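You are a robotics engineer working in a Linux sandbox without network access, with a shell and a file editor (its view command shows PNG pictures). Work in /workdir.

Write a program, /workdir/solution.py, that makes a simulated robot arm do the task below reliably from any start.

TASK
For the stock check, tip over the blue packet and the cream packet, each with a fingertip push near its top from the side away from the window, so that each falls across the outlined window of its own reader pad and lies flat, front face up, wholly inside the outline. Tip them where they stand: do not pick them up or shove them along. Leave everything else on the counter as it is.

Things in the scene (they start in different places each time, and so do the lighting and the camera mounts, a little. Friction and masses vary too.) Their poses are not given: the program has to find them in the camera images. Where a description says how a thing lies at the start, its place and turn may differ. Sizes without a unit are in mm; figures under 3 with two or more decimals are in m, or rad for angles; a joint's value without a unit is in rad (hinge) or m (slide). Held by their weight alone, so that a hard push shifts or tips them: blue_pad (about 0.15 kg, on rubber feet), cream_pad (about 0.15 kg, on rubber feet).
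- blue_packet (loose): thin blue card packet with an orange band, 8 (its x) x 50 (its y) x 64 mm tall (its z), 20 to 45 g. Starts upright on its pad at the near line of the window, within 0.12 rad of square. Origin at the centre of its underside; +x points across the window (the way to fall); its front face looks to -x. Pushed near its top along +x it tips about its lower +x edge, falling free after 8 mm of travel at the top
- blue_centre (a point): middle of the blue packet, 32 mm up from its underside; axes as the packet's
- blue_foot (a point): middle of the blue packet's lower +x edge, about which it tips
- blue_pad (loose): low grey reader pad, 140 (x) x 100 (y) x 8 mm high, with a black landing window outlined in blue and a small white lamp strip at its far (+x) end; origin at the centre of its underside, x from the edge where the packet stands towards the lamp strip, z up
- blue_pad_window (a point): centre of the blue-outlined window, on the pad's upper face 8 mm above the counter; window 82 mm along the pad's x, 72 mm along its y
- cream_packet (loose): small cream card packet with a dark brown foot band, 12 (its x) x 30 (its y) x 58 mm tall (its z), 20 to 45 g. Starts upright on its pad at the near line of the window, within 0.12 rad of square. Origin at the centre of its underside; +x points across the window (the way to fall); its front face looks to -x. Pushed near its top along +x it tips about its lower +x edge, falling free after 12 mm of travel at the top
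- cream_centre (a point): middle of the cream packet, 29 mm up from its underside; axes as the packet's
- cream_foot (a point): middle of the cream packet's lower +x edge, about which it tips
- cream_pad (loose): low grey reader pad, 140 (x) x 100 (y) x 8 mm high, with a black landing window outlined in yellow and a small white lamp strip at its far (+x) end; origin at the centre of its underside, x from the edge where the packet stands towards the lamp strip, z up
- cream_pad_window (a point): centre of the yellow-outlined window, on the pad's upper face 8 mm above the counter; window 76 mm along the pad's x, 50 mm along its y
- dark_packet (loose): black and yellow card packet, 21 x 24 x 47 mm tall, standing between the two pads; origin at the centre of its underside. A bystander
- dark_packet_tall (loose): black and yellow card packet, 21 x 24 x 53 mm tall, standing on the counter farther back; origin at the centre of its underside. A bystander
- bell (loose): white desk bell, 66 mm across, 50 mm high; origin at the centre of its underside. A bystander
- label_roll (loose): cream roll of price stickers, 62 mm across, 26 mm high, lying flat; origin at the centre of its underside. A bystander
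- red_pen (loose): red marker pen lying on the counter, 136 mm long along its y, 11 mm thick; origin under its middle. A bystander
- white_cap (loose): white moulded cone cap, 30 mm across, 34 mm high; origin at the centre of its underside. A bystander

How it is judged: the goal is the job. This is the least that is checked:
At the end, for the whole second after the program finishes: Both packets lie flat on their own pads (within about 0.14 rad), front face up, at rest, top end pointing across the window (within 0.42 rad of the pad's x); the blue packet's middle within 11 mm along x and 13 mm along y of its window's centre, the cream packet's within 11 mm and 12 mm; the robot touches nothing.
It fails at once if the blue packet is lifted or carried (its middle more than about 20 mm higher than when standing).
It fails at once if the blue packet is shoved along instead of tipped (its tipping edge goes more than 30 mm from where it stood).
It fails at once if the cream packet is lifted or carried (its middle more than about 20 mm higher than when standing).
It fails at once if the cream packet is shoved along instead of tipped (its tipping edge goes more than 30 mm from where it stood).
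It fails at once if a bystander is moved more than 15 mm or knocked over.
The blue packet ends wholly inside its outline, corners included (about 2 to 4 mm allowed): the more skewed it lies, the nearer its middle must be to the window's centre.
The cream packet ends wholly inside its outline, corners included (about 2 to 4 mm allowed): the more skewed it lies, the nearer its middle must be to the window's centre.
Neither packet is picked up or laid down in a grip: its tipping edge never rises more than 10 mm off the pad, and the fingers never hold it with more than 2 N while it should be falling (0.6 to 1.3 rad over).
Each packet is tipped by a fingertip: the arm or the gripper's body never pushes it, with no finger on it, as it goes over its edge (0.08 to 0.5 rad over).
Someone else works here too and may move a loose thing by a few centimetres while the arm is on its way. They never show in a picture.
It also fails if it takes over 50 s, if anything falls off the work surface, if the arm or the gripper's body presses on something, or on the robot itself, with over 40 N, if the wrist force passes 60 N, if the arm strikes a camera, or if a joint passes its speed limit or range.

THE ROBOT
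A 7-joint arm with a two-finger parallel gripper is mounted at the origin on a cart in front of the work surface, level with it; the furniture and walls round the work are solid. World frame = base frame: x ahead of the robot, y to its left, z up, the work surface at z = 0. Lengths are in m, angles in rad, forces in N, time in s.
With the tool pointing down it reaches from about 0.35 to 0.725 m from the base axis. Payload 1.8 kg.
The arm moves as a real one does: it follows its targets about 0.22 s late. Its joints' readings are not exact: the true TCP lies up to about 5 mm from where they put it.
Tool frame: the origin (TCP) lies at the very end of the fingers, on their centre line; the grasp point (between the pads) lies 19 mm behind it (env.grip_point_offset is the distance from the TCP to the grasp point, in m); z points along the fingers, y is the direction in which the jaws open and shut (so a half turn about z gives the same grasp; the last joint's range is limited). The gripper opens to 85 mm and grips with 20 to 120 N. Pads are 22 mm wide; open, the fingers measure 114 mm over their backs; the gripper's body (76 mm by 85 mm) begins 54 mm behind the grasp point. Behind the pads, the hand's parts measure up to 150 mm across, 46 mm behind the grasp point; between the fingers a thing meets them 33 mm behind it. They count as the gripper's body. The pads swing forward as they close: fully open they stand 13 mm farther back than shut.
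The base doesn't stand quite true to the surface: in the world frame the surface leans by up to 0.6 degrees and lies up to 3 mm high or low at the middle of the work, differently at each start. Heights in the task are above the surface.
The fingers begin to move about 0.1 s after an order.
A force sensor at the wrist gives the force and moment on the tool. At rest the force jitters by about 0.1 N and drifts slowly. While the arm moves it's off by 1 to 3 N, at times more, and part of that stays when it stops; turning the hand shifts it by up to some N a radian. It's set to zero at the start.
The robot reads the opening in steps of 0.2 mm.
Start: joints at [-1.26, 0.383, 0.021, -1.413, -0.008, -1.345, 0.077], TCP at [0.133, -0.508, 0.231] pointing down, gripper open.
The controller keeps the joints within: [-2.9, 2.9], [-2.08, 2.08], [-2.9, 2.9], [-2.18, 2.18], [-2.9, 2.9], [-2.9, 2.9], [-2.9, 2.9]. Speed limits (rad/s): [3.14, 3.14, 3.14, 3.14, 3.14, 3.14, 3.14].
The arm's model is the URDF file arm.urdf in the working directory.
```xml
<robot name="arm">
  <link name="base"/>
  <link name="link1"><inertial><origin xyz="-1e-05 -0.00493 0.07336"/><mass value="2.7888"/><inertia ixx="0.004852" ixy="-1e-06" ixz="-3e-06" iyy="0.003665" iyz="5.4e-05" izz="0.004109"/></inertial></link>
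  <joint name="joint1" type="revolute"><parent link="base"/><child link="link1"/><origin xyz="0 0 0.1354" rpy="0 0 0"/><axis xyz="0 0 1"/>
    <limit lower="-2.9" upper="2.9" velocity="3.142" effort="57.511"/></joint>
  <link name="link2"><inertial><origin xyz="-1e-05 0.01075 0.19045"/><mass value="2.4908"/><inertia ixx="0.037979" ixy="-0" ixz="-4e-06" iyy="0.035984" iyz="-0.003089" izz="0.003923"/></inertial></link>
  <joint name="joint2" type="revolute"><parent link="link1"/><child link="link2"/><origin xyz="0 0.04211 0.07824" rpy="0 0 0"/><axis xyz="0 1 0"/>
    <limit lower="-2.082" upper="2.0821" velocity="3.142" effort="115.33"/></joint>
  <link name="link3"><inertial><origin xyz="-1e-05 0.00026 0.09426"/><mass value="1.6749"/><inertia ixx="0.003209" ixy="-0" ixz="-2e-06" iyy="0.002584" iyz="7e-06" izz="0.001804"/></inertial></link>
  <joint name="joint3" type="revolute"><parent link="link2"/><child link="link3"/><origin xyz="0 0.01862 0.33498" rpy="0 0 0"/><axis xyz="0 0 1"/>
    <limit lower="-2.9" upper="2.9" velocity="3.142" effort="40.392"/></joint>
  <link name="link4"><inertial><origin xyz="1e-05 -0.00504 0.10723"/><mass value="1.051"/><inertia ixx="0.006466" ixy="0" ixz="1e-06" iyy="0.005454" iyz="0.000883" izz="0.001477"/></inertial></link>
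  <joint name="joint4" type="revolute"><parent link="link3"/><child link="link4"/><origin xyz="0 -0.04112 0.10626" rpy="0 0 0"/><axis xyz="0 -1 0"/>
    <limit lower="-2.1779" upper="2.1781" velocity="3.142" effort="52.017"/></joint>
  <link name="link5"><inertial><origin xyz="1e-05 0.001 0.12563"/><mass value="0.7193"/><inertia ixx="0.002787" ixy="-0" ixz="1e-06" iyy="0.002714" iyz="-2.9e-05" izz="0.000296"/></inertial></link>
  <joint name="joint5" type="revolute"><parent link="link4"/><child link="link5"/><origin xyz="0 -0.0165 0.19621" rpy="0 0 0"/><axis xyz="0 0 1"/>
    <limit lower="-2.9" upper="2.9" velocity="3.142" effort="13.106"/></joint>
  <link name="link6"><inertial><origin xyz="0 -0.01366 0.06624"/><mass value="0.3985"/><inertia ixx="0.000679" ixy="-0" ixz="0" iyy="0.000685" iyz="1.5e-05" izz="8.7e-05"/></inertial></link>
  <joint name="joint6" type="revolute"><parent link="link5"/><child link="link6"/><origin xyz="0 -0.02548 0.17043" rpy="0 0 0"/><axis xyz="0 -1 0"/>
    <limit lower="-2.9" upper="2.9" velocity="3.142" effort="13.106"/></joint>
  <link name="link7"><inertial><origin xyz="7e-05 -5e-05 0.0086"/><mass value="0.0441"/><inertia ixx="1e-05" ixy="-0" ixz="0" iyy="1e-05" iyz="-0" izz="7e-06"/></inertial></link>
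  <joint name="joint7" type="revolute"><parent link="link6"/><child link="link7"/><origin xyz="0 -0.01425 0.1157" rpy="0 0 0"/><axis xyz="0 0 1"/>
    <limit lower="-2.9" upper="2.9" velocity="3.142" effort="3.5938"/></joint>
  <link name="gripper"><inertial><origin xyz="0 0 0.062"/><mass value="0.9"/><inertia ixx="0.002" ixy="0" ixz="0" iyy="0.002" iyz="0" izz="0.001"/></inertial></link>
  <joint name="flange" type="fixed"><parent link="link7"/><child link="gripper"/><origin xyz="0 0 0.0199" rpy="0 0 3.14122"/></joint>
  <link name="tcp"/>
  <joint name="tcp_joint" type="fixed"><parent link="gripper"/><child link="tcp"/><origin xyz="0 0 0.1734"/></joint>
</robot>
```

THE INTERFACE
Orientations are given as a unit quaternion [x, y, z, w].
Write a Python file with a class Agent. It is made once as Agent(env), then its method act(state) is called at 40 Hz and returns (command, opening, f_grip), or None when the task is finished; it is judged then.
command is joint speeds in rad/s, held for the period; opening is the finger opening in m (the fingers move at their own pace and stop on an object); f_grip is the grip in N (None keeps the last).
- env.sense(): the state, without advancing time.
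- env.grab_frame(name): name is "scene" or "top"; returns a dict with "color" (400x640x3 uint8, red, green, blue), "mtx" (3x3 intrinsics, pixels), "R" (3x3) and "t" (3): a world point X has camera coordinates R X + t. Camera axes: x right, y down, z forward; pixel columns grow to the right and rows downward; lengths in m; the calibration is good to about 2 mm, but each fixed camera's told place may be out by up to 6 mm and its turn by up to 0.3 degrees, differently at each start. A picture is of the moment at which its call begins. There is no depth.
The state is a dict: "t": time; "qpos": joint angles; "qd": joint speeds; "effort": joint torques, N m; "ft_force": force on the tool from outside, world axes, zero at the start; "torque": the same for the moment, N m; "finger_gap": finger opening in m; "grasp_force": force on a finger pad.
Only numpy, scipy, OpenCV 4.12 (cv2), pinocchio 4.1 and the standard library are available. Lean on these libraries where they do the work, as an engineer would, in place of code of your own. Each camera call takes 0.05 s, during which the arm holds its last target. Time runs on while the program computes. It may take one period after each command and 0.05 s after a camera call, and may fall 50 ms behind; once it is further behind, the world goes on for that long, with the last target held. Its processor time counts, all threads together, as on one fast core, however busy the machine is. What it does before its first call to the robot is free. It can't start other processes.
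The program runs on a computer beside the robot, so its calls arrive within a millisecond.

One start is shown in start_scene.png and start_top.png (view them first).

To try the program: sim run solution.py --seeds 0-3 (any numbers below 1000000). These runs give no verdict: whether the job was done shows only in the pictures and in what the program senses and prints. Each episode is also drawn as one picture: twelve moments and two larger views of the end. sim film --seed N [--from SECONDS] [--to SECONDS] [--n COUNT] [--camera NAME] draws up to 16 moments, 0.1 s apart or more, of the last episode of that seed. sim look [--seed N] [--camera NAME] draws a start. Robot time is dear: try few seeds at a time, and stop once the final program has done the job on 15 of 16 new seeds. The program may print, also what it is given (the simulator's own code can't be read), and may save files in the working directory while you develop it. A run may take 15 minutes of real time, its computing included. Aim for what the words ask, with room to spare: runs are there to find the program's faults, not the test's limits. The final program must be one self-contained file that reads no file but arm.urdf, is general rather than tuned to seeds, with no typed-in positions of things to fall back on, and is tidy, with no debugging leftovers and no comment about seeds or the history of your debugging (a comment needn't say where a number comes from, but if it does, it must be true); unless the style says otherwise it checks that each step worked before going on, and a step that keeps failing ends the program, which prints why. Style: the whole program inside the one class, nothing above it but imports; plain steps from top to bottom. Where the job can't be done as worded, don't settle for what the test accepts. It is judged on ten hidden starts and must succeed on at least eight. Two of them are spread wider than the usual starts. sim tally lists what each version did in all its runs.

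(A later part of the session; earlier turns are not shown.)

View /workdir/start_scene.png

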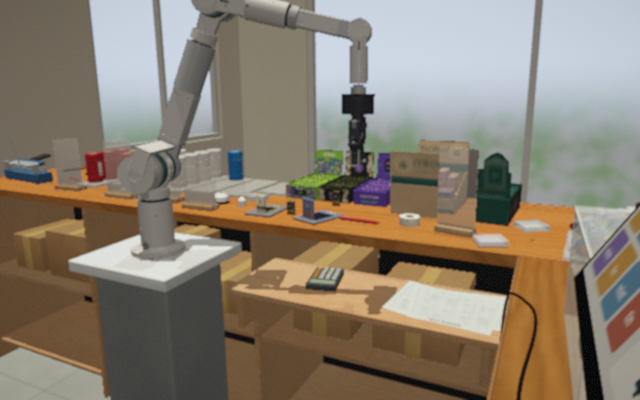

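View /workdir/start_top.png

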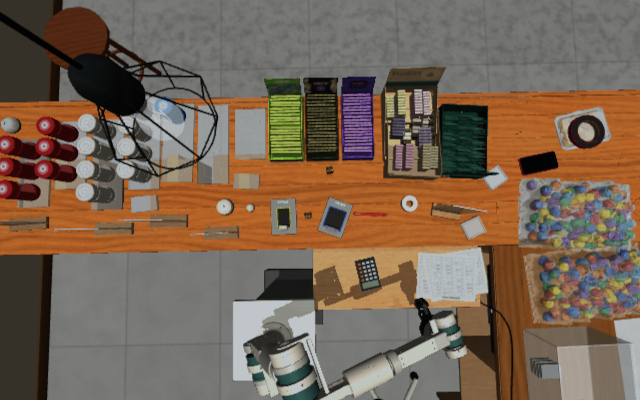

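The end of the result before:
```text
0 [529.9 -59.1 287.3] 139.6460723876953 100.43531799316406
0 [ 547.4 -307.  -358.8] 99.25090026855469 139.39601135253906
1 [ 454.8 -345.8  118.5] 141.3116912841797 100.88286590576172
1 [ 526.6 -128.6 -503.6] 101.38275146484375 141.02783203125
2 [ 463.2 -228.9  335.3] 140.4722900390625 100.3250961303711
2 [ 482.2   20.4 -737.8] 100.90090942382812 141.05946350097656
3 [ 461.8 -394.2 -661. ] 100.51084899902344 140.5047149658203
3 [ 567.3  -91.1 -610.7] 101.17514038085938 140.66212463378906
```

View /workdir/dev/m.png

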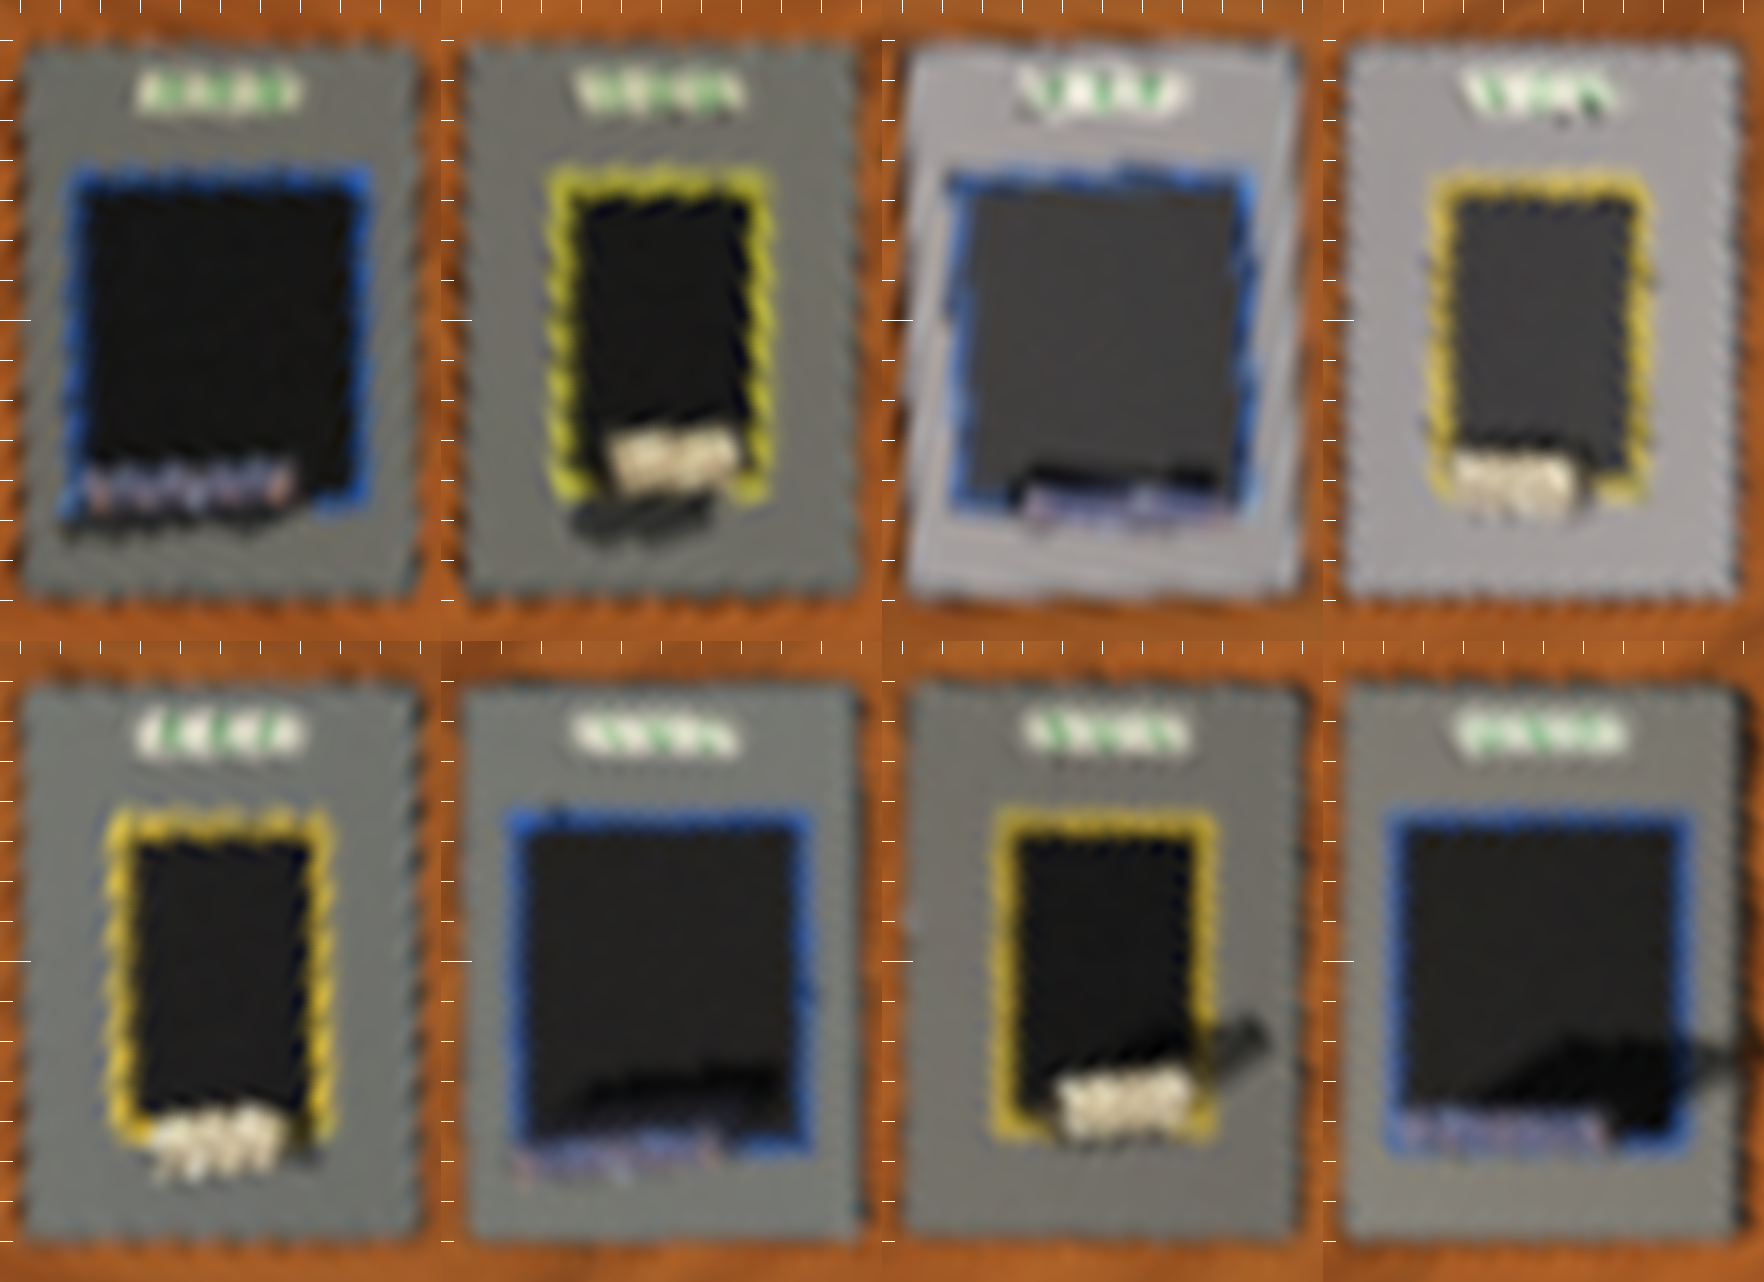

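```bash
cd /workdir; cat > solution.py <<'E'
import cv2
import numpy as np
import pinocchio as pin
from scipy.optimize import least_squares
from scipy.spatial.transform import Rotation
from scipy.special import ndtr


class Agent:
    """Tips each packet across the window of its reader pad with the shut fingertips.

    A pose on the counter is (x, y, yaw). A pad's pose is in the world, a packet's in its pad's frame.
    """

    DT = 0.025
    PAD = (0.140, 0.100, 0.008)
    LAMP_X, LAMP = 0.057, (0.010, 0.040)
    LINE = 0.004
    PACKETS = {
        "blue": dict(size=(0.008, 0.050, 0.064), window=(0.082, 0.072), window_x=-0.005, line=(45, 85, 165)),
        "cream": dict(size=(0.012, 0.030, 0.058), window=(0.076, 0.050), window_x=-0.004, line=(190, 170, 50)),
    }

    TIP_HALF = 0.008       # from the TCP to the back of a shut finger
    BELOW_TOP = 0.013      # how far below the packet's top the fingertip pushes
    RUN_UP = 0.025         # gap between fingertip and packet before the push
    FOLLOW = 0.016         # travel beyond the point at which the packet should fall free
    PUSH_SPEED = 0.018
    TRAVEL_Z = 0.14
    TRIES = 3

    class Failed(Exception):
        pass

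    def __init__(self, env):
        cv2.setNumThreads(1)
        self.env = env
        self.model = pin.buildModelFromUrdf("arm.urdf")
        self.data = self.model.createData()
        self.tcp = self.model.getFrameId("tcp")
        self.steps = self.run()

    def act(self, state):
        self.state = state
        try:
            speeds = next(self.steps, None)
        except self.Failed as why:
            print(f"Stopped: {why}")
            return None
        return None if speeds is None else (speeds, 0.0, 20.0)

    # ------------------------------------------------------------------ the job

    def run(self):
        self.target = np.array(self.state["qpos"])
        self.home = self.target.copy()
        frame = self.look()
        pads = {name: self.find_pad(frame, name) for name in self.PACKETS}
        for name in sorted(pads, key=lambda n: pads[n][1]):
            pad, packet, _ = self.fit(frame, name, pads[name], False)
            print(name, pad, packet)
            start, end, turn = self.plan(name, pad, packet)
            above = np.r_[start[:2] - 0.05 * self.heading(pad[2])[:2], self.TRAVEL_Z]
            yield from self.swing(self.solve(above, turn, self.target))
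            print("above", self.fit(self.look(), name, pad, False))
            yield from self.glide(start, turn, 0.08)
            print("start", self.fit(self.look(), name, pad, False), self.hand(self.state["qpos"]).translation - start)
            yield from self.glide(end, turn, self.PUSH_SPEED)
            yield from self.glide(above, turn, 0.12)
        yield from self.swing(self.home)
        frame = self.look()
        for name in pads:
            print(name, self.fit(frame, name, self.find_pad(frame, name), True))

    def plan(self, name, pad, packet):
        thick, _, tall = self.PACKETS[name]["size"]
        yaw = pad[2] + packet[2]
        ahead = self.heading(yaw)
        top = self.place(pad, np.r_[packet[:2], self.PAD[2] + tall - self.BELOW_TOP])
        touch = top - (thick / 2 + self.TIP_HALF) * ahead
        start, end = touch - self.RUN_UP * ahead, touch + (thick + self.FOLLOW) * ahead
        for lean in (0.3, 0.2, 0.1, 0.0):
            turn = Rotation.from_euler("ZYZ", [yaw, np.pi - lean, -np.pi / 2]).as_matrix()
            try:
                self.solve(np.r_[start[:2] - 0.05 * ahead[:2], self.TRAVEL_Z], turn, self.target)
                print(lean, self.solve(start, turn, self.target))
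                return start, end, turn
            except self.Failed:
                pass
        raise self.Failed("out of reach")

    # ------------------------------------------------------------------ moving

    def hand(self, q):
        pin.framesForwardKinematics(self.model, self.data, np.asarray(q))
        return self.data.oMf[self.tcp].copy()

    def solve(self, point, turn, guess):
        """Joint angles near the guess that put the TCP at a pose, clear of the joint limits."""
        q = guess.copy()
        for _ in range(60):
            now = self.hand(q)
            error = np.r_[point - now.translation, pin.log3(turn @ now.rotation.T)]
            if np.linalg.norm(error) < 1e-5:
                return q
            jac = pin.computeFrameJacobian(self.model, self.data, q, self.tcp, pin.LOCAL_WORLD_ALIGNED)
            jac[:, 2] = 0.0
            step = jac.T @ np.linalg.solve(jac @ jac.T + 1e-5 * np.eye(6), error)
            q += step / max(1.0, np.abs(step).max() / 0.3)
            q = np.clip(q, self.model.lowerPositionLimit + 0.06, self.model.upperPositionLimit - 0.06)
        raise self.Failed(f"the arm cannot reach {np.round(point, 3)}")

    def follow(self, path, seconds):
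        count = int(np.ceil(max(seconds, 0.4) / self.DT))
        for i in range(1, count + 1):
            q = path((1 - np.cos(np.pi * i / count)) / 2)
            speeds, self.target = (q - self.target) / self.DT, q
            yield speeds
        for _ in range(20):
            yield np.zeros(7)

    def swing(self, goal):
        origin = self.target
        yield from self.follow(lambda s: origin + s * (goal - origin), np.abs(goal - origin).max() / 0.7)

    def glide(self, point, turn, speed):
        origin = self.hand(self.target).translation
        yield from self.follow(lambda s: self.solve(origin + s * (point - origin), turn, self.target),
                               np.linalg.norm(point - origin) / speed)

    # ------------------------------------------------------------------ seeing

    @staticmethod
    def heading(yaw):
        return np.array([np.cos(yaw), np.sin(yaw), 0.0])

    @staticmethod
    def place(pose, points):
        c, s = np.cos(pose[2]), np.sin(pose[2])
        return points @ np.array([[c, s, 0], [-s, c, 0], [0, 0, 1]]) + [pose[0], pose[1], 0]

    @staticmethod
    def project(frame, points):
        p = (points @ frame["R"].T + frame["t"]) @ frame["mtx"].T
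        return p[..., :2] / p[..., 2:]

    @staticmethod
    def rectangle(x, size, z, grow=0.0):
        half = np.array([size[0] / 2 + grow, size[1] / 2 + grow, 0])
        return np.array([[1, 1, 0], [-1, 1, 0], [-1, -1, 0], [1, -1, 0]]) * half + [x, 0, z]

    def look(self):
        """A top picture, with a mask of the pixels that the arm does not hide."""
        frame = dict(self.env.grab_frame("top"))
        hand = self.hand(self.state["qpos"])
        tip, back = hand.translation, -hand.rotation[:, 2]
        shoulder, elbow, wrist = (self.data.oMi[j].translation.copy() for j in (2, 4, 6))
        clear = np.ones(frame["color"].shape[:2], np.uint8)
        for a, b, radius in ((shoulder, elbow, 0.08), (elbow, wrist, 0.06), (wrist, tip + 0.07 * back, 0.052),
                             (tip + 0.07 * back, tip, 0.025)):
            for point in np.linspace(a, b, 20):
                pixels = frame["mtx"][0, 0] * radius / (frame["R"] @ point + frame["t"])[2]
                cv2.circle(clear, tuple(int(round(v)) for v in self.project(frame, point)), int(pixels) + 2, 0, -1)
        frame["clear"] = clear
        frame["smooth"] = cv2.GaussianBlur(frame["color"].astype(np.float32), (0, 0), 0.6)
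        return frame

    def markings(self, name):
        """The pad's face, outline, window and lamp strip, in its own frame and in painting order."""
        spec, z = self.PACKETS[name], self.PAD[2]
        return [self.rectangle(0, self.PAD, z),
                self.rectangle(spec["window_x"], spec["window"], z, self.LINE / 2),
                self.rectangle(spec["window_x"], spec["window"], z, -self.LINE / 2),
                self.rectangle(self.LAMP_X, self.LAMP, z)]

    @staticmethod
    def paint(polygons, points, blur):
        """How much of each point the background and each convex polygon covers, later ones on top."""
        shares = np.ones((len(points), len(polygons) + 1))
        for i, corners in enumerate(polygons, 1):
            corners = corners[cv2.convexHull(corners.astype(np.float32), returnPoints=False)[:, 0]]
            edges = np.roll(corners, -1, 0) - corners
            inward = edges[:, ::-1] * [-1, 1] / np.linalg.norm(edges, axis=1)[:, None]
            depth = points @ inward.T - (corners * inward).sum(1)
            shares[:, i] = ndtr(depth.min(1) / blur) if len(corners) > 4 else ndtr(depth / blur).prod(1)
            shares[:, :i] *= 1 - shares[:, i:i + 1]
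        return shares

    def grid(self, half_x, half_y, step):
        nx, ny = round(half_x / step), round(half_y / step)
        x, y = np.mgrid[-nx:nx + 1, -ny:ny + 1] * step
        return np.stack([x, y, np.full_like(x, self.PAD[2])], -1)

    def find_pad(self, frame, name):
        """Rough pose of a pad: its look is matched at every turn over the counter in front of the arm."""
        step = 0.004
        cells = self.grid(0.076, 0.056, step)
        colours = [(165, 85, 35), (120, 120, 118), self.PACKETS[name]["line"], (35, 35, 35), (185, 210, 175)]
        shares = self.paint([m[:, :2] for m in self.markings(name)], cells[..., :2].reshape(-1, 2), 0.003)
        template = (shares @ colours).reshape(cells.shape).astype(np.float32)
        area = self.grid(0.6, 0.6, step)
        best, pose = -1.0, None
        for yaw in np.linspace(-np.pi, np.pi, 40, endpoint=False):
            world = self.place((0.5, -0.1, yaw), area)
            view = cv2.remap(frame["smooth"], self.project(frame, world).astype(np.float32), None, cv2.INTER_LINEAR)
            _, score, _, (col, row) = cv2.minMaxLoc(cv2.matchTemplate(view, template, cv2.TM_CCOEFF_NORMED))
            if score > best:
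                best, pose = score, np.r_[world[row + cells.shape[0] // 2, col + cells.shape[1] // 2, :2], yaw]
        print("score", name, best)
        return pose

    def fit(self, frame, name, pad, lying):
        """Pad and packet poses that best explain the pixels round a pad; colours are fitted too."""
        spec = self.PACKETS[name]
        thick, wide, tall = spec["size"]
        size, height = ((tall, wide), thick) if lying else ((thick, wide), tall)
        usual = np.array([spec["window_x"] - (0 if lying else (tall + thick) / 2), 0, 0])
        box = np.vstack([self.rectangle(0, size, self.PAD[2] + z) for z in (0, height)])
        region = np.zeros_like(frame["clear"])
        border = self.project(frame, self.place(pad, self.rectangle(0, self.PAD, self.PAD[2], 0.012)))
        cv2.fillConvexPoly(region, np.round(border).astype(np.int32), 1)
        rows, cols = np.nonzero(region & frame["clear"])
        points, seen = np.c_[cols, rows].astype(float), frame["smooth"][rows, cols]
        weight = np.ones((len(seen), 1))

        def misfit(p):
            packet = self.place(p[3:], box)
            polygons = [self.project(frame, self.place(p[:3], m)) for m in self.markings(name) + [packet, packet[4:]]]
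            shares = self.paint(polygons, points, 0.75)
            a = shares * weight
            colours = np.linalg.solve(a.T @ a + 1e-2 * np.eye(a.shape[1]), a.T @ (seen * weight))
            return shares @ colours - seen

        p = np.r_[pad, usual]
        for _ in range(3):
            p = least_squares(lambda p: np.r_[(misfit(p) * weight).ravel(), (p[3:] - usual) / [2e-4, 2e-4, 3e-3]], p,
                              x_scale=[1e-3, 1e-3, 0.02] * 2, ftol=1e-4, max_nfev=12).x
            error = np.linalg.norm(misfit(p), axis=1)
            weight = 1 / np.sqrt(1 + (error[:, None] / 25) ** 2)
        return p[:3], p[3:], np.mean(error)
E
cat > dev/t1.py <<'E'
import sys,pickle,time,numpy as np
sys.path.insert(0,'.')
from solution import Agent
np.set_printoptions(precision=4,suppress=True)
class Env:
    def grab_frame(s,n): return s.fr[n][0]
for k in range(4):
    e=Env();e.fr=pickle.load(open(f'data/start_{k:02d}.pkl','rb'))
    a=Agent(e);a.state={'qpos':np.array([-1.26, 0.383, 0.021, -1.413, -0.008, -1.345, 0.077])};a.target=a.state['qpos']
    f=a.look()
    for n in a.PACKETS:
        t=time.time();p=a.find_pad(f,n);t1=time.time();r=a.fit(f,n,p,False);print(k,n,p,r,t1-t,time.time()-t1)
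        a.plan(n,*r[:2])
E
OMP_NUM_THREADS=1 python3 dev/t1.py
```

```text
score blue 0.9431613683700562
0 blue [ 0.5294 -0.061   0.3142] (array([ 0.5297, -0.0589,  0.2872]), array([-0.0439,  0.0013,  0.0721]), np.float64(7.9461882821313505)) 1.0675785541534424 0.17968106269836426
0.3 [-0.2314  0.3258  0.021  -2.0665  0.3156 -0.5164  0.7426]
score cream 0.8324378728866577
0 cream [ 0.5497 -0.3096 -0.3142] (array([ 0.5477, -0.3072, -0.357 ]), array([-0.0377, -0.0009,  0.0303]), np.float64(9.453199924771136)) 1.0448908805847168 0.15245914459228516
0.3 [-0.5142  0.4711  0.021  -1.87    0.0837 -0.5061  1.3338]
score blue 0.9233709573745728
1 blue [ 0.454  -0.3462  0.1571] (array([ 0.4549, -0.3463,  0.1226]), array([-0.04  ,  0.0019,  0.011 ]), np.float64(10.275844447699193)) 1.1324329376220703 0.25165295600891113
0.3 [-0.848   0.4646  0.021  -1.8283  0.3673 -0.7082  0.3438]
score cream 0.852823793888092
1 cream [ 0.5266 -0.127  -0.4712] (array([ 0.5267, -0.1282, -0.5091]), array([-0.0405,  0.0029, -0.0553]), np.float64(10.615804802565641)) 1.1141345500946045 0.1569209098815918
0.2 [-0.0571  0.3685  0.021  -2.0464 -0.2026 -0.5624  2.2601]
score blue 0.962520182132721
2 blue [ 0.483   0.0188 -0.7854] (array([ 0.4822,  0.0205, -0.7286]), array([-0.0393,  0.001 ,  0.0756]), np.float64(8.16242357876057)) 1.175158977508545 0.1853196620941162
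0.1 [ 0.2899  0.3459  0.021  -2.0342 -0.1372 -0.7089  2.6355]
score cream 0.9301727414131165
2 cream [ 0.4623 -0.23    0.3142] (array([ 0.4632, -0.2292,  0.3398]), array([-0.0428,  0.0031,  0.0634]), np.float64(7.569444117628095)) 1.0349133014678955 0.1607532501220703
0.3 [-0.7054  0.3969  0.021  -1.9637  0.415  -0.6821  0.1702]
score blue 0.9256958365440369
3 blue [ 0.567  -0.0894 -0.6283] (array([ 0.5676, -0.0906, -0.6112]), array([-0.0436,  0.0086, -0.061 ]), np.float64(12.581126822338977)) 1.046381950378418 0.14867067337036133
0.3 [ 0.1082  0.4151  0.021  -1.9974 -0.4284 -0.5581  2.7158]
score cream 0.8487296104431152
3 cream [ 0.4637 -0.395  -0.6283] (array([ 0.4618, -0.3949, -0.6674]), array([-0.039 , -0.0007,  0.0642]), np.float64(8.415413856979638)) 1.1373744010925293 0.10984396934509277
0.3 [-0.6763  0.4301  0.021  -1.9494  0.017  -0.4627  1.5018]
```

```bash
cd /workdir; cat > dev/tail.py <<'E'

import pickle, os, time
Base = Agent
class Agent(Base):
    def __init__(s, env):
        np.set_printoptions(precision=4, suppress=True, linewidth=200)
        super().__init__(env); s.rec=[]; s.log=[]
    def look(s):
        f = super().look()
        s.rec.append(dict(t=s.state['t'], q=s.state['qpos'], top={k:f[k] for k in('color','mtx','R','t','clear')}, scene=s.env.grab_frame('scene')))
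        return f
    def act(s, st):
        r = super().act(st)
        s.log.append(np.r_[st['t'], st['qpos'], s.target, st['ft_force']])
        if r is None:
            key='%s_%d'%(os.environ.get('TAG','run'), int(abs(s.rec[0]['top']['t'].sum())*1e6)%100000)
            pickle.dump(dict(rec=s.rec, log=np.array(s.log)), open(f'data/{key}.pkl','wb')); print('saved',key)
        return r
E
cat solution.py dev/tail.py > dev/rec.py; sim run dev/rec.py --seeds 0-1
```

```text
seed 0: ran (28.81 s, 3.93 s of it while the program computed)
  peaks (forces smoothed over 0.04 s; joint_speed as a share of its limit): {'wrist_N': 3.21, 'joint_speed': 0.35}
  printed:
    score blue 0.9625042080879211
    score cream 0.930050253868103
    cream [ 0.4632 -0.2292  0.3398] [-0.0428  0.0031  0.062 ]
    0.3 [-0.7091  0.3958  0.0259 -1.9651  0.4121 -0.6806  0.1742]
    above (array([ 0.4632, -0.2292,  0.3399]), array([-0.0428,  0.0031,  0.0632]), np.float64(7.459753625564756))
    start (array([ 0.4632, -0.2292,  0.3397]), array([-0.0426,  0.003 ,  0.0631]), np.float64(8.243288282330782)) [-0.0024 -0.0055  0.0009]
    blue [ 0.4822  0.0205 -0.7287] [-0.0393  0.0011  0.075 ]
    0.1 [ 0.2861  0.3452  0.0259 -2.0349 -0.1398 -0.7092  2.6389]
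    above (array([ 0.4821,  0.0205, -0.7287]), array([-0.0426, -0.0233, -0.4542]), np.float64(14.778564340144062))
    start (array([ 0.482 ,  0.0206, -0.7272]), array([-0.0392, -0.0338, -0.1898]), np.float64(17.00233183412416)) [ 0.0034 -0.0046  0.002 ]
    score blue 0.700974702835083
    blue (array([ 0.4821,  0.0206, -0.7294]), array([-0.0032,  0.0062,  0.0823]), np.float64(10.60196732904793))
    score cream 0.5537866950035095
    cream (array([ 0.1931,  0.3231, -1.6041]), array([-0.0037,  0.    , -0.0001]), np.float64(1.2899185881489625))
    saved run_80120
seed 1: ran (23.6 s, 2.85 s of it while the program computed)
  peaks (forces smoothed over 0.04 s; joint_speed as a share of its limit): {'wrist_N': 1.8, 'joint_speed': 0.34}
  printed:
    score blue 0.9431290626525879
    score cream 0.832581639289856
    cream [ 0.5477 -0.3072 -0.357 ] [-0.0377 -0.0009  0.031 ]
    0.3 [-0.5181  0.4704  0.0258 -1.8711  0.0796 -0.5058  1.3365]
    above (array([ 0.5477, -0.3072, -0.357 ]), array([-0.0377, -0.0009,  0.0305]), np.float64(9.384001039854335))
    start (array([ 0.5476, -0.3071, -0.3558]), array([-0.0373, -0.0008,  0.0369]), np.float64(7.686680269598782)) [-0.0021 -0.0043  0.0037]
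    blue [ 0.5297 -0.0589  0.2873] [-0.0439  0.0013  0.0723]
    0.3 [-0.2354  0.3252  0.0258 -2.0673  0.3126 -0.5159  0.7451]
    above (array([ 0.5297, -0.0589,  0.2871]), array([-0.0439,  0.0013,  0.0719]), np.float64(7.777841305916912))
    start (array([ 0.5296, -0.0589,  0.2859]), array([-0.0436,  0.0026,  0.0479]), np.float64(6.772614292225783)) [-0.0008 -0.003   0.0027]
    score blue 0.6839900612831116
    blue (array([ 0.5297, -0.0589,  0.2855]), array([-0.0079,  0.0027,  0.045 ]), np.float64(10.34665858145645))
    score cream 0.5496830940246582
    cream (array([ 0.1874,  0.3212, -1.5991]), array([-0.0038,  0.0001, -0.0001]), np.float64(1.2399718981658783))
    saved run_51576
seed 0 drawn, picture: /workdir/pics/film_6_0.png
seed 1 drawn, picture: /workdir/pics/film_6_1.png
2 run
```

View /workdir/pics/film_6_0.png

```bash
cd /workdir; cat > dev/show.py <<'E'
import pickle,cv2,numpy as np,sys
def crop(f,c,hw,hh,s):
    p=f['mtx']@(f['R']@np.array(c)+f['t']);u,v=(p[:2]/p[2]).astype(int)
    im=f['color'][...,::-1].copy()
    im=cv2.resize(im[v-hh:v+hh,u-hw:u+hw],None,fx=s,fy=s,interpolation=cv2.INTER_CUBIC)
    if 'clear' in f:
        m=cv2.resize(f['clear'][v-hh:v+hh,u-hw:u+hw],None,fx=s,fy=s,interpolation=0)
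        cv2.drawContours(im,cv2.findContours(1-m,cv2.RETR_LIST,1)[0],-1,(0,255,0))
    return im
d=pickle.load(open(f'data/{sys.argv[1]}.pkl','rb'))
rec=d['rec'] if len(sys.argv)<3 else [d['rec'][int(i)] for i in sys.argv[2:]]
cv2.imwrite('dev/m.png',np.vstack([np.hstack([crop(r['top'],[.48,-.15,0],85,38,5),crop(r['scene'],[.48,-.15,.05],85,38,5)]) for r in rec]))
E
python3 dev/show.py run_80120 1 2 3 4 5
python3 - <<'E'
import pickle,numpy as np
np.set_printoptions(precision=4,suppress=True,linewidth=200)
L=pickle.load(open('/workdir/data/run_80120.pkl','rb'))['log']
for r in L[::12]: print(round(r[0],2),r[1:8]-r[8:15],r[15:])
E
```

View /workdir/dev/m.png

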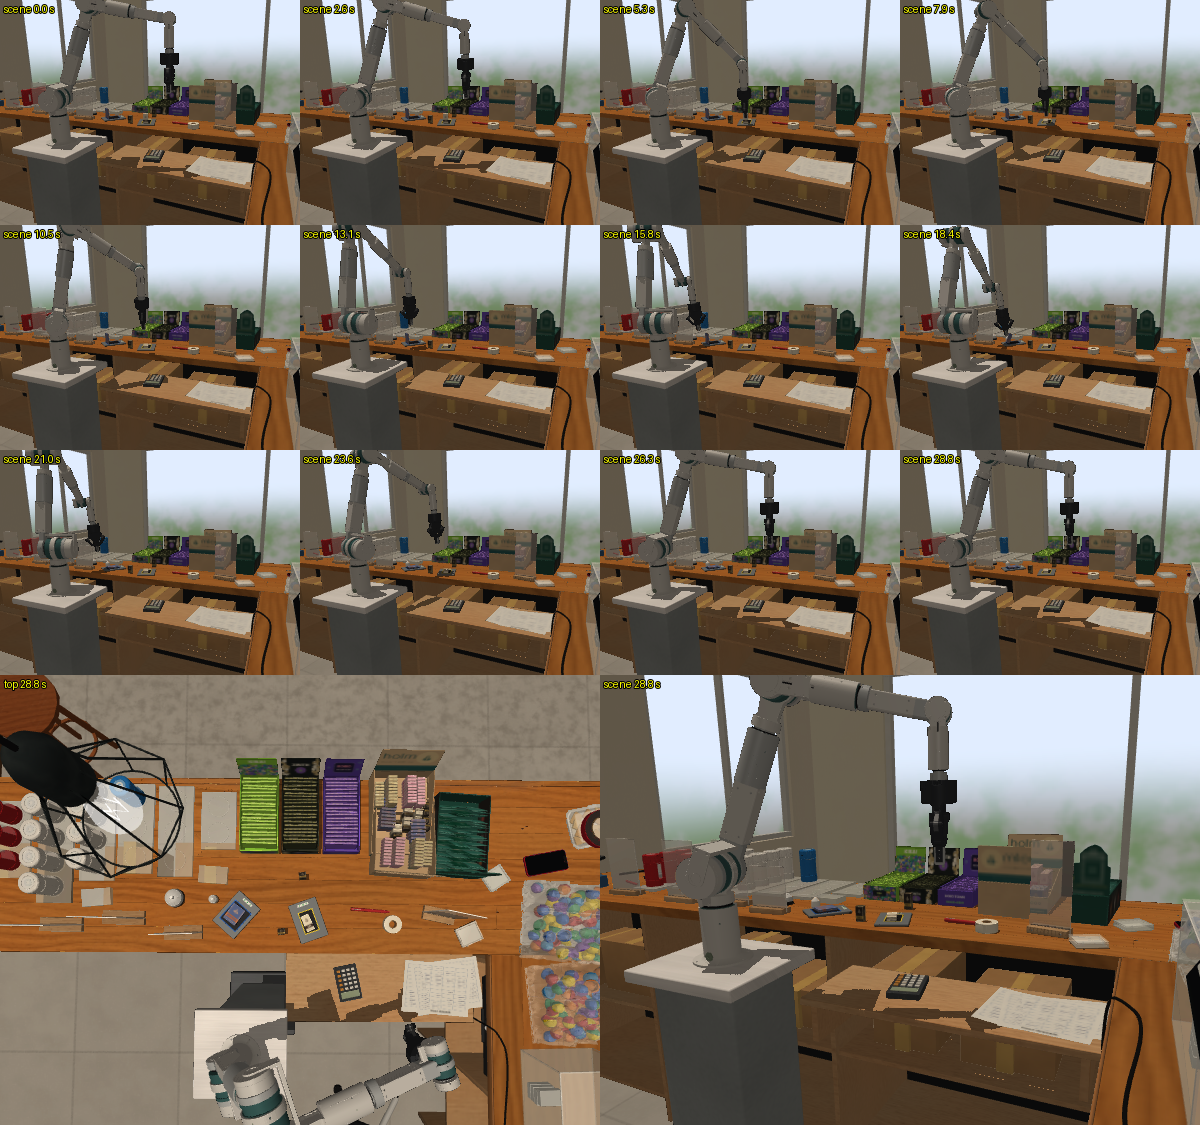

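```text
0.0 [-0.0013  0.0005  0.      0.0015 -0.001  -0.0012 -0.0003] [0. 0. 0.]
2.5 [-0.1534  0.0547 -0.0128  0.1702 -0.1416 -0.1419 -0.0317] [-4.6811 -1.4707  0.2291]
2.8 [-0.1701  0.0637 -0.0028  0.1992 -0.1369 -0.1634 -0.0406] [ 3.8516  0.2913 -2.9433]
3.1 [-0.0255  0.0086 -0.0022  0.0343 -0.0331 -0.032  -0.0058] [0.8077 2.1025 0.3387]
3.4 [-0.0038  0.0005 -0.0036  0.0064 -0.0152 -0.0037  0.003 ] [-0.3911 -0.1325  0.2369]
3.91 [-0.0142 -0.0205 -0.005   0.0117 -0.0191 -0.0278  0.0031] [-0.0177  0.2232  0.1485]
4.21 [-0.0288 -0.0434 -0.005   0.0176 -0.0268 -0.0606  0.0036] [ 0.6128 -0.2431  0.8548]
4.51 [-0.0296 -0.0485 -0.0049  0.0127 -0.0305 -0.0622  0.0073] [ 0.3174  0.2149 -0.4248]
4.81 [-0.0165 -0.0277 -0.0052  0.0062 -0.0234 -0.0331  0.0079] [-0.3113 -0.6894 -0.3624]
5.11 [-0.0037 -0.0035 -0.0052  0.004  -0.0135 -0.0046  0.0051] [-0.614  -0.0117 -0.2726]
5.41 [-0.0021 -0.0004 -0.0052  0.0038 -0.0121 -0.0008  0.0047] [-0.3462  0.2194  0.0308]
5.81 [-0.0046 -0.0009 -0.0052  0.0021 -0.0114 -0.0009  0.0008] [-0.0901  0.0656  0.2268]
6.11 [-0.0086 -0.0021 -0.0052 -0.0024 -0.0097 -0.0013 -0.0035] [-0.1424  0.1925  0.1617]
6.41 [-0.0119 -0.0033 -0.0052 -0.0034 -0.0096 -0.0015 -0.0072] [-0.2722  0.1087 -0.0208]
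6.71 [-0.0142 -0.0042 -0.0052 -0.0035 -0.0091 -0.0017 -0.0099] [0.3465 0.2014 0.4968]
7.01 [-0.0151 -0.0048 -0.0052 -0.0042 -0.0088 -0.0016 -0.0112] [-0.462  -0.0198  0.3724]
7.31 [-0.0147 -0.0049 -0.0052 -0.0043 -0.0087 -0.0014 -0.0108] [-0.0223  0.2201  0.0934]
7.61 [-0.013  -0.0044 -0.0052 -0.0036 -0.0089 -0.0011 -0.009 ] [-0.1383  0.1653 -0.3789]
7.91 [-0.0102 -0.0035 -0.0052 -0.002  -0.0095 -0.0008 -0.0057] [-0.2733  0.8321  0.5667]
8.21 [-0.0068 -0.0021 -0.0052  0.0003 -0.0102 -0.0007 -0.0015] [-0.7038  0.4468  0.3615]
8.51 [-0.003  -0.0005 -0.0052  0.0029 -0.0073 -0.0006  0.0031] [-0.3291  0.5272  0.0934]
8.81 [-0.002  -0.0001 -0.0052  0.0037 -0.0105 -0.0006  0.0045] [-0.1872  0.0277  0.043 ]
9.11 [ 0.0093  0.014  -0.0052  0.0084 -0.0093  0.0114  0.011 ] [-0.4184 -0.023   0.1297]
9.41 [ 0.0492  0.0595 -0.0051  0.0208 -0.0016  0.0548  0.0331] [-0.3802  0.0166  1.4574]
9.71 [ 0.0642  0.0645 -0.0053  0.0084 -0.0002  0.076   0.0428] [-0.6377 -0.0851 -0.7522]
10.01 [ 0.0336  0.0309 -0.0054  0.0005 -0.0113  0.0439  0.027 ] [-0.9515  1.53   -1.274 ]
10.31 [ 0.0001  0.0034 -0.0086  0.0002 -0.0139  0.0047  0.0072] [-0.4144 -0.6347  0.0261]
10.68 [-0.      0.0002 -0.0032  0.0028 -0.0164 -0.0003  0.0035] [-0.1011 -0.3758  0.7386]
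10.98 [-0.0272  0.001  -0.0041  0.0051 -0.0041 -0.0003 -0.0411] [ 0.0795 -0.0954  0.0797]
11.28 [-0.0554  0.0022 -0.005   0.0092  0.0083  0.     -0.1007] [-1.0031 -0.1212  0.2732]
11.58 [-0.0819  0.0033 -0.005   0.015   0.019   0.0005 -0.1536] [-0.7453  0.291  -0.2736]
11.88 [-0.1029  0.0042 -0.005   0.0164  0.0359  0.0007 -0.1937] [-0.64   -1.4491 -1.0676]
12.18 [-0.118   0.0049 -0.005   0.0174  0.0428  0.0008 -0.2235] [ 0.9012 -0.3046  0.7758]
12.48 [-0.1253  0.0051 -0.005   0.0179  0.0471  0.0009 -0.2389] [-0.9634  1.4568  0.6135]
12.78 [-0.1235  0.0051 -0.005   0.0178  0.0483  0.0009 -0.2372] [-1.2691  0.215   0.3736]
13.08 [-0.111   0.0046 -0.005   0.0172  0.0459  0.0008 -0.2183] [ 2.3144 -0.2831  0.4744]
13.38 [-0.0943  0.0038 -0.0049  0.0162  0.0416  0.0006 -0.1837] [ 0.9506 -0.3144 -0.5897]
13.68 [-0.0712  0.0028 -0.0049  0.0147  0.0339  0.0003 -0.1356] [ 1.4317 -0.1197  0.0778]
13.98 [-0.0433  0.0015 -0.0049  0.013   0.024  -0.     -0.0773] [-0.3651 -0.4192  1.808 ]
14.28 [-0.0129  0.0003 -0.0049  0.0095  0.0062 -0.0003 -0.017 ] [ 0.6741 -0.4725  0.0519]
14.58 [-0.0027 -0.     -0.0049  0.0048 -0.0079 -0.0006  0.0042] [ 0.7519 -0.3962 -0.2704]
15.08 [ 0.0011 -0.0043 -0.005   0.0055 -0.011  -0.0069  0.0075] [ 0.5957 -0.3696  0.078 ]
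15.38 [ 0.0227 -0.0359 -0.0049  0.0147 -0.0078 -0.0464  0.0211] [ 0.9847 -0.8764  0.6339]
15.68 [ 0.0307 -0.0525 -0.0051  0.0145 -0.0052 -0.0659  0.0266] [ 1.9394 -0.5073 -0.2744]
15.98 [ 0.0212 -0.0411 -0.0053  0.0079 -0.0062 -0.0479  0.0195] [ 0.776   0.0807 -0.4403]
16.27 [ 0.0022 -0.0086 -0.0052  0.0043 -0.011  -0.0104  0.0076] [ 0.7997 -0.9033 -0.2145]
16.58 [-0.0018 -0.0009 -0.0052  0.0038 -0.0119 -0.0013  0.0048] [ 0.4726 -0.3177  0.0206]
17.06 [ 0.0004 -0.0009 -0.0052  0.0023 -0.0124 -0.0001  0.0062] [ 0.8194 -0.6671  0.3653]
17.36 [ 0.0036 -0.0032 -0.0052 -0.0042 -0.013   0.0017  0.0106] [ 0.3874 -0.6137 -0.0621]
17.66 [ 0.007  -0.0053 -0.0052 -0.0065 -0.014   0.0025  0.0145] [ 0.1397  0.2144 -0.0904]
17.96 [ 0.0093 -0.0069 -0.0052 -0.0078 -0.0134  0.0029  0.0172] [0.0717 0.5836 0.6314]
18.26 [ 0.0102 -0.0077 -0.0052 -0.0089 -0.0135  0.0033  0.0182] [ 0.2757 -0.5348 -0.2223]
18.56 [ 0.0096 -0.0076 -0.0052 -0.0088 -0.0134  0.0034  0.0176] [-0.2444 -0.2134  1.0101]
18.86 [ 0.0078 -0.0066 -0.0052 -0.0072 -0.0132  0.003   0.0156] [ 0.5954  0.4869 -0.2272]
19.16 [ 0.0049 -0.0048 -0.0052 -0.0042 -0.0128  0.002   0.0123] [ 0.0943 -0.4716  0.2676]
19.46 [ 0.0014 -0.0023 -0.0052 -0.0001 -0.0124  0.0007  0.0083] [ 0.2367 -0.205  -0.13  ]
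19.76 [-0.0014 -0.0003 -0.0052  0.0032 -0.012  -0.0004  0.0051] [ 0.5398 -0.1779  0.0535]
20.06 [-0.0018 -0.0001 -0.0051  0.0037 -0.0119 -0.0006  0.0046] [ 0.6791 -0.2284  0.1154]
20.36 [-0.0333  0.0418 -0.0051  0.0222 -0.0129  0.0232 -0.0197] [-0.3201 -0.595  -0.9205]
20.66 [-0.064   0.0761 -0.0054  0.0272 -0.0159  0.0575 -0.0487] [ 1.217  -1.3142 -1.3314]
20.96 [-0.0546  0.0589 -0.0055  0.0135 -0.0145  0.0551 -0.0448] [ 0.8806 -1.2357 -0.0046]
21.26 [-0.0128  0.0118 -0.0056  0.0052 -0.013   0.012  -0.0065] [ 1.5952 -0.704   0.6868]
21.56 [-0.0031  0.0012 -0.0056  0.0038 -0.0124  0.0004  0.0037] [ 0.5244 -0.1597 -0.1605]
21.86 [ 0.012  -0.0016 -0.0056 -0.0013 -0.0131  0.0027  0.0265] [ 0.9949 -0.3916  0.1283]
22.16 [ 0.0486 -0.0097 -0.0052 -0.0174 -0.0158  0.0115  0.0822] [-0.2384  0.5103 -0.7413]
22.46 [ 0.0838 -0.0141 -0.005  -0.0286 -0.0179  0.0205  0.1372] [-0.1753  1.0521 -0.1358]
22.76 [ 0.1149 -0.0181 -0.005  -0.0396 -0.0201  0.0283  0.1822] [-0.0382 -0.2057  1.1061]
23.06 [ 0.1388 -0.0212 -0.005  -0.048  -0.022   0.0343  0.2163] [-1.0536 -0.7097  1.7932]
23.36 [ 0.1541 -0.0231 -0.005  -0.0534 -0.0233  0.0381  0.2407] [ 1.0336  1.1408 -0.2291]
23.66 [ 0.1596 -0.0237 -0.005  -0.0554 -0.024   0.0396  0.2497] [-1.5251 -0.2416 -1.5464]
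23.96 [ 0.1551 -0.023  -0.005  -0.0539 -0.0241  0.0385  0.2428] [ 3.0483 -0.8738 -0.1222]
24.26 [ 0.1409 -0.0211 -0.005  -0.049  -0.0236  0.035   0.2203] [ 2.6814 -0.2231  0.2807]
24.56 [ 0.1176 -0.018  -0.005  -0.041  -0.0224  0.0293  0.1838] [ 0.0691 -0.1584  2.349 ]
24.86 [ 0.082  -0.0139 -0.0052 -0.0305 -0.0229  0.0216  0.1353] [ 0.5029  0.367  -0.54  ]
25.16 [ 0.0462 -0.0092 -0.005  -0.0178 -0.0179  0.0128  0.078 ] [-0.332  -1.2941  0.4415]
25.46 [ 0.0089 -0.0035 -0.0051 -0.0033 -0.0149  0.0032  0.0217] [-0.4278  0.4995 -0.1609]
25.76 [-0.0009 -0.0005 -0.0049  0.0029 -0.012  -0.0002  0.0047] [0.0042 0.3319 0.4082]
```

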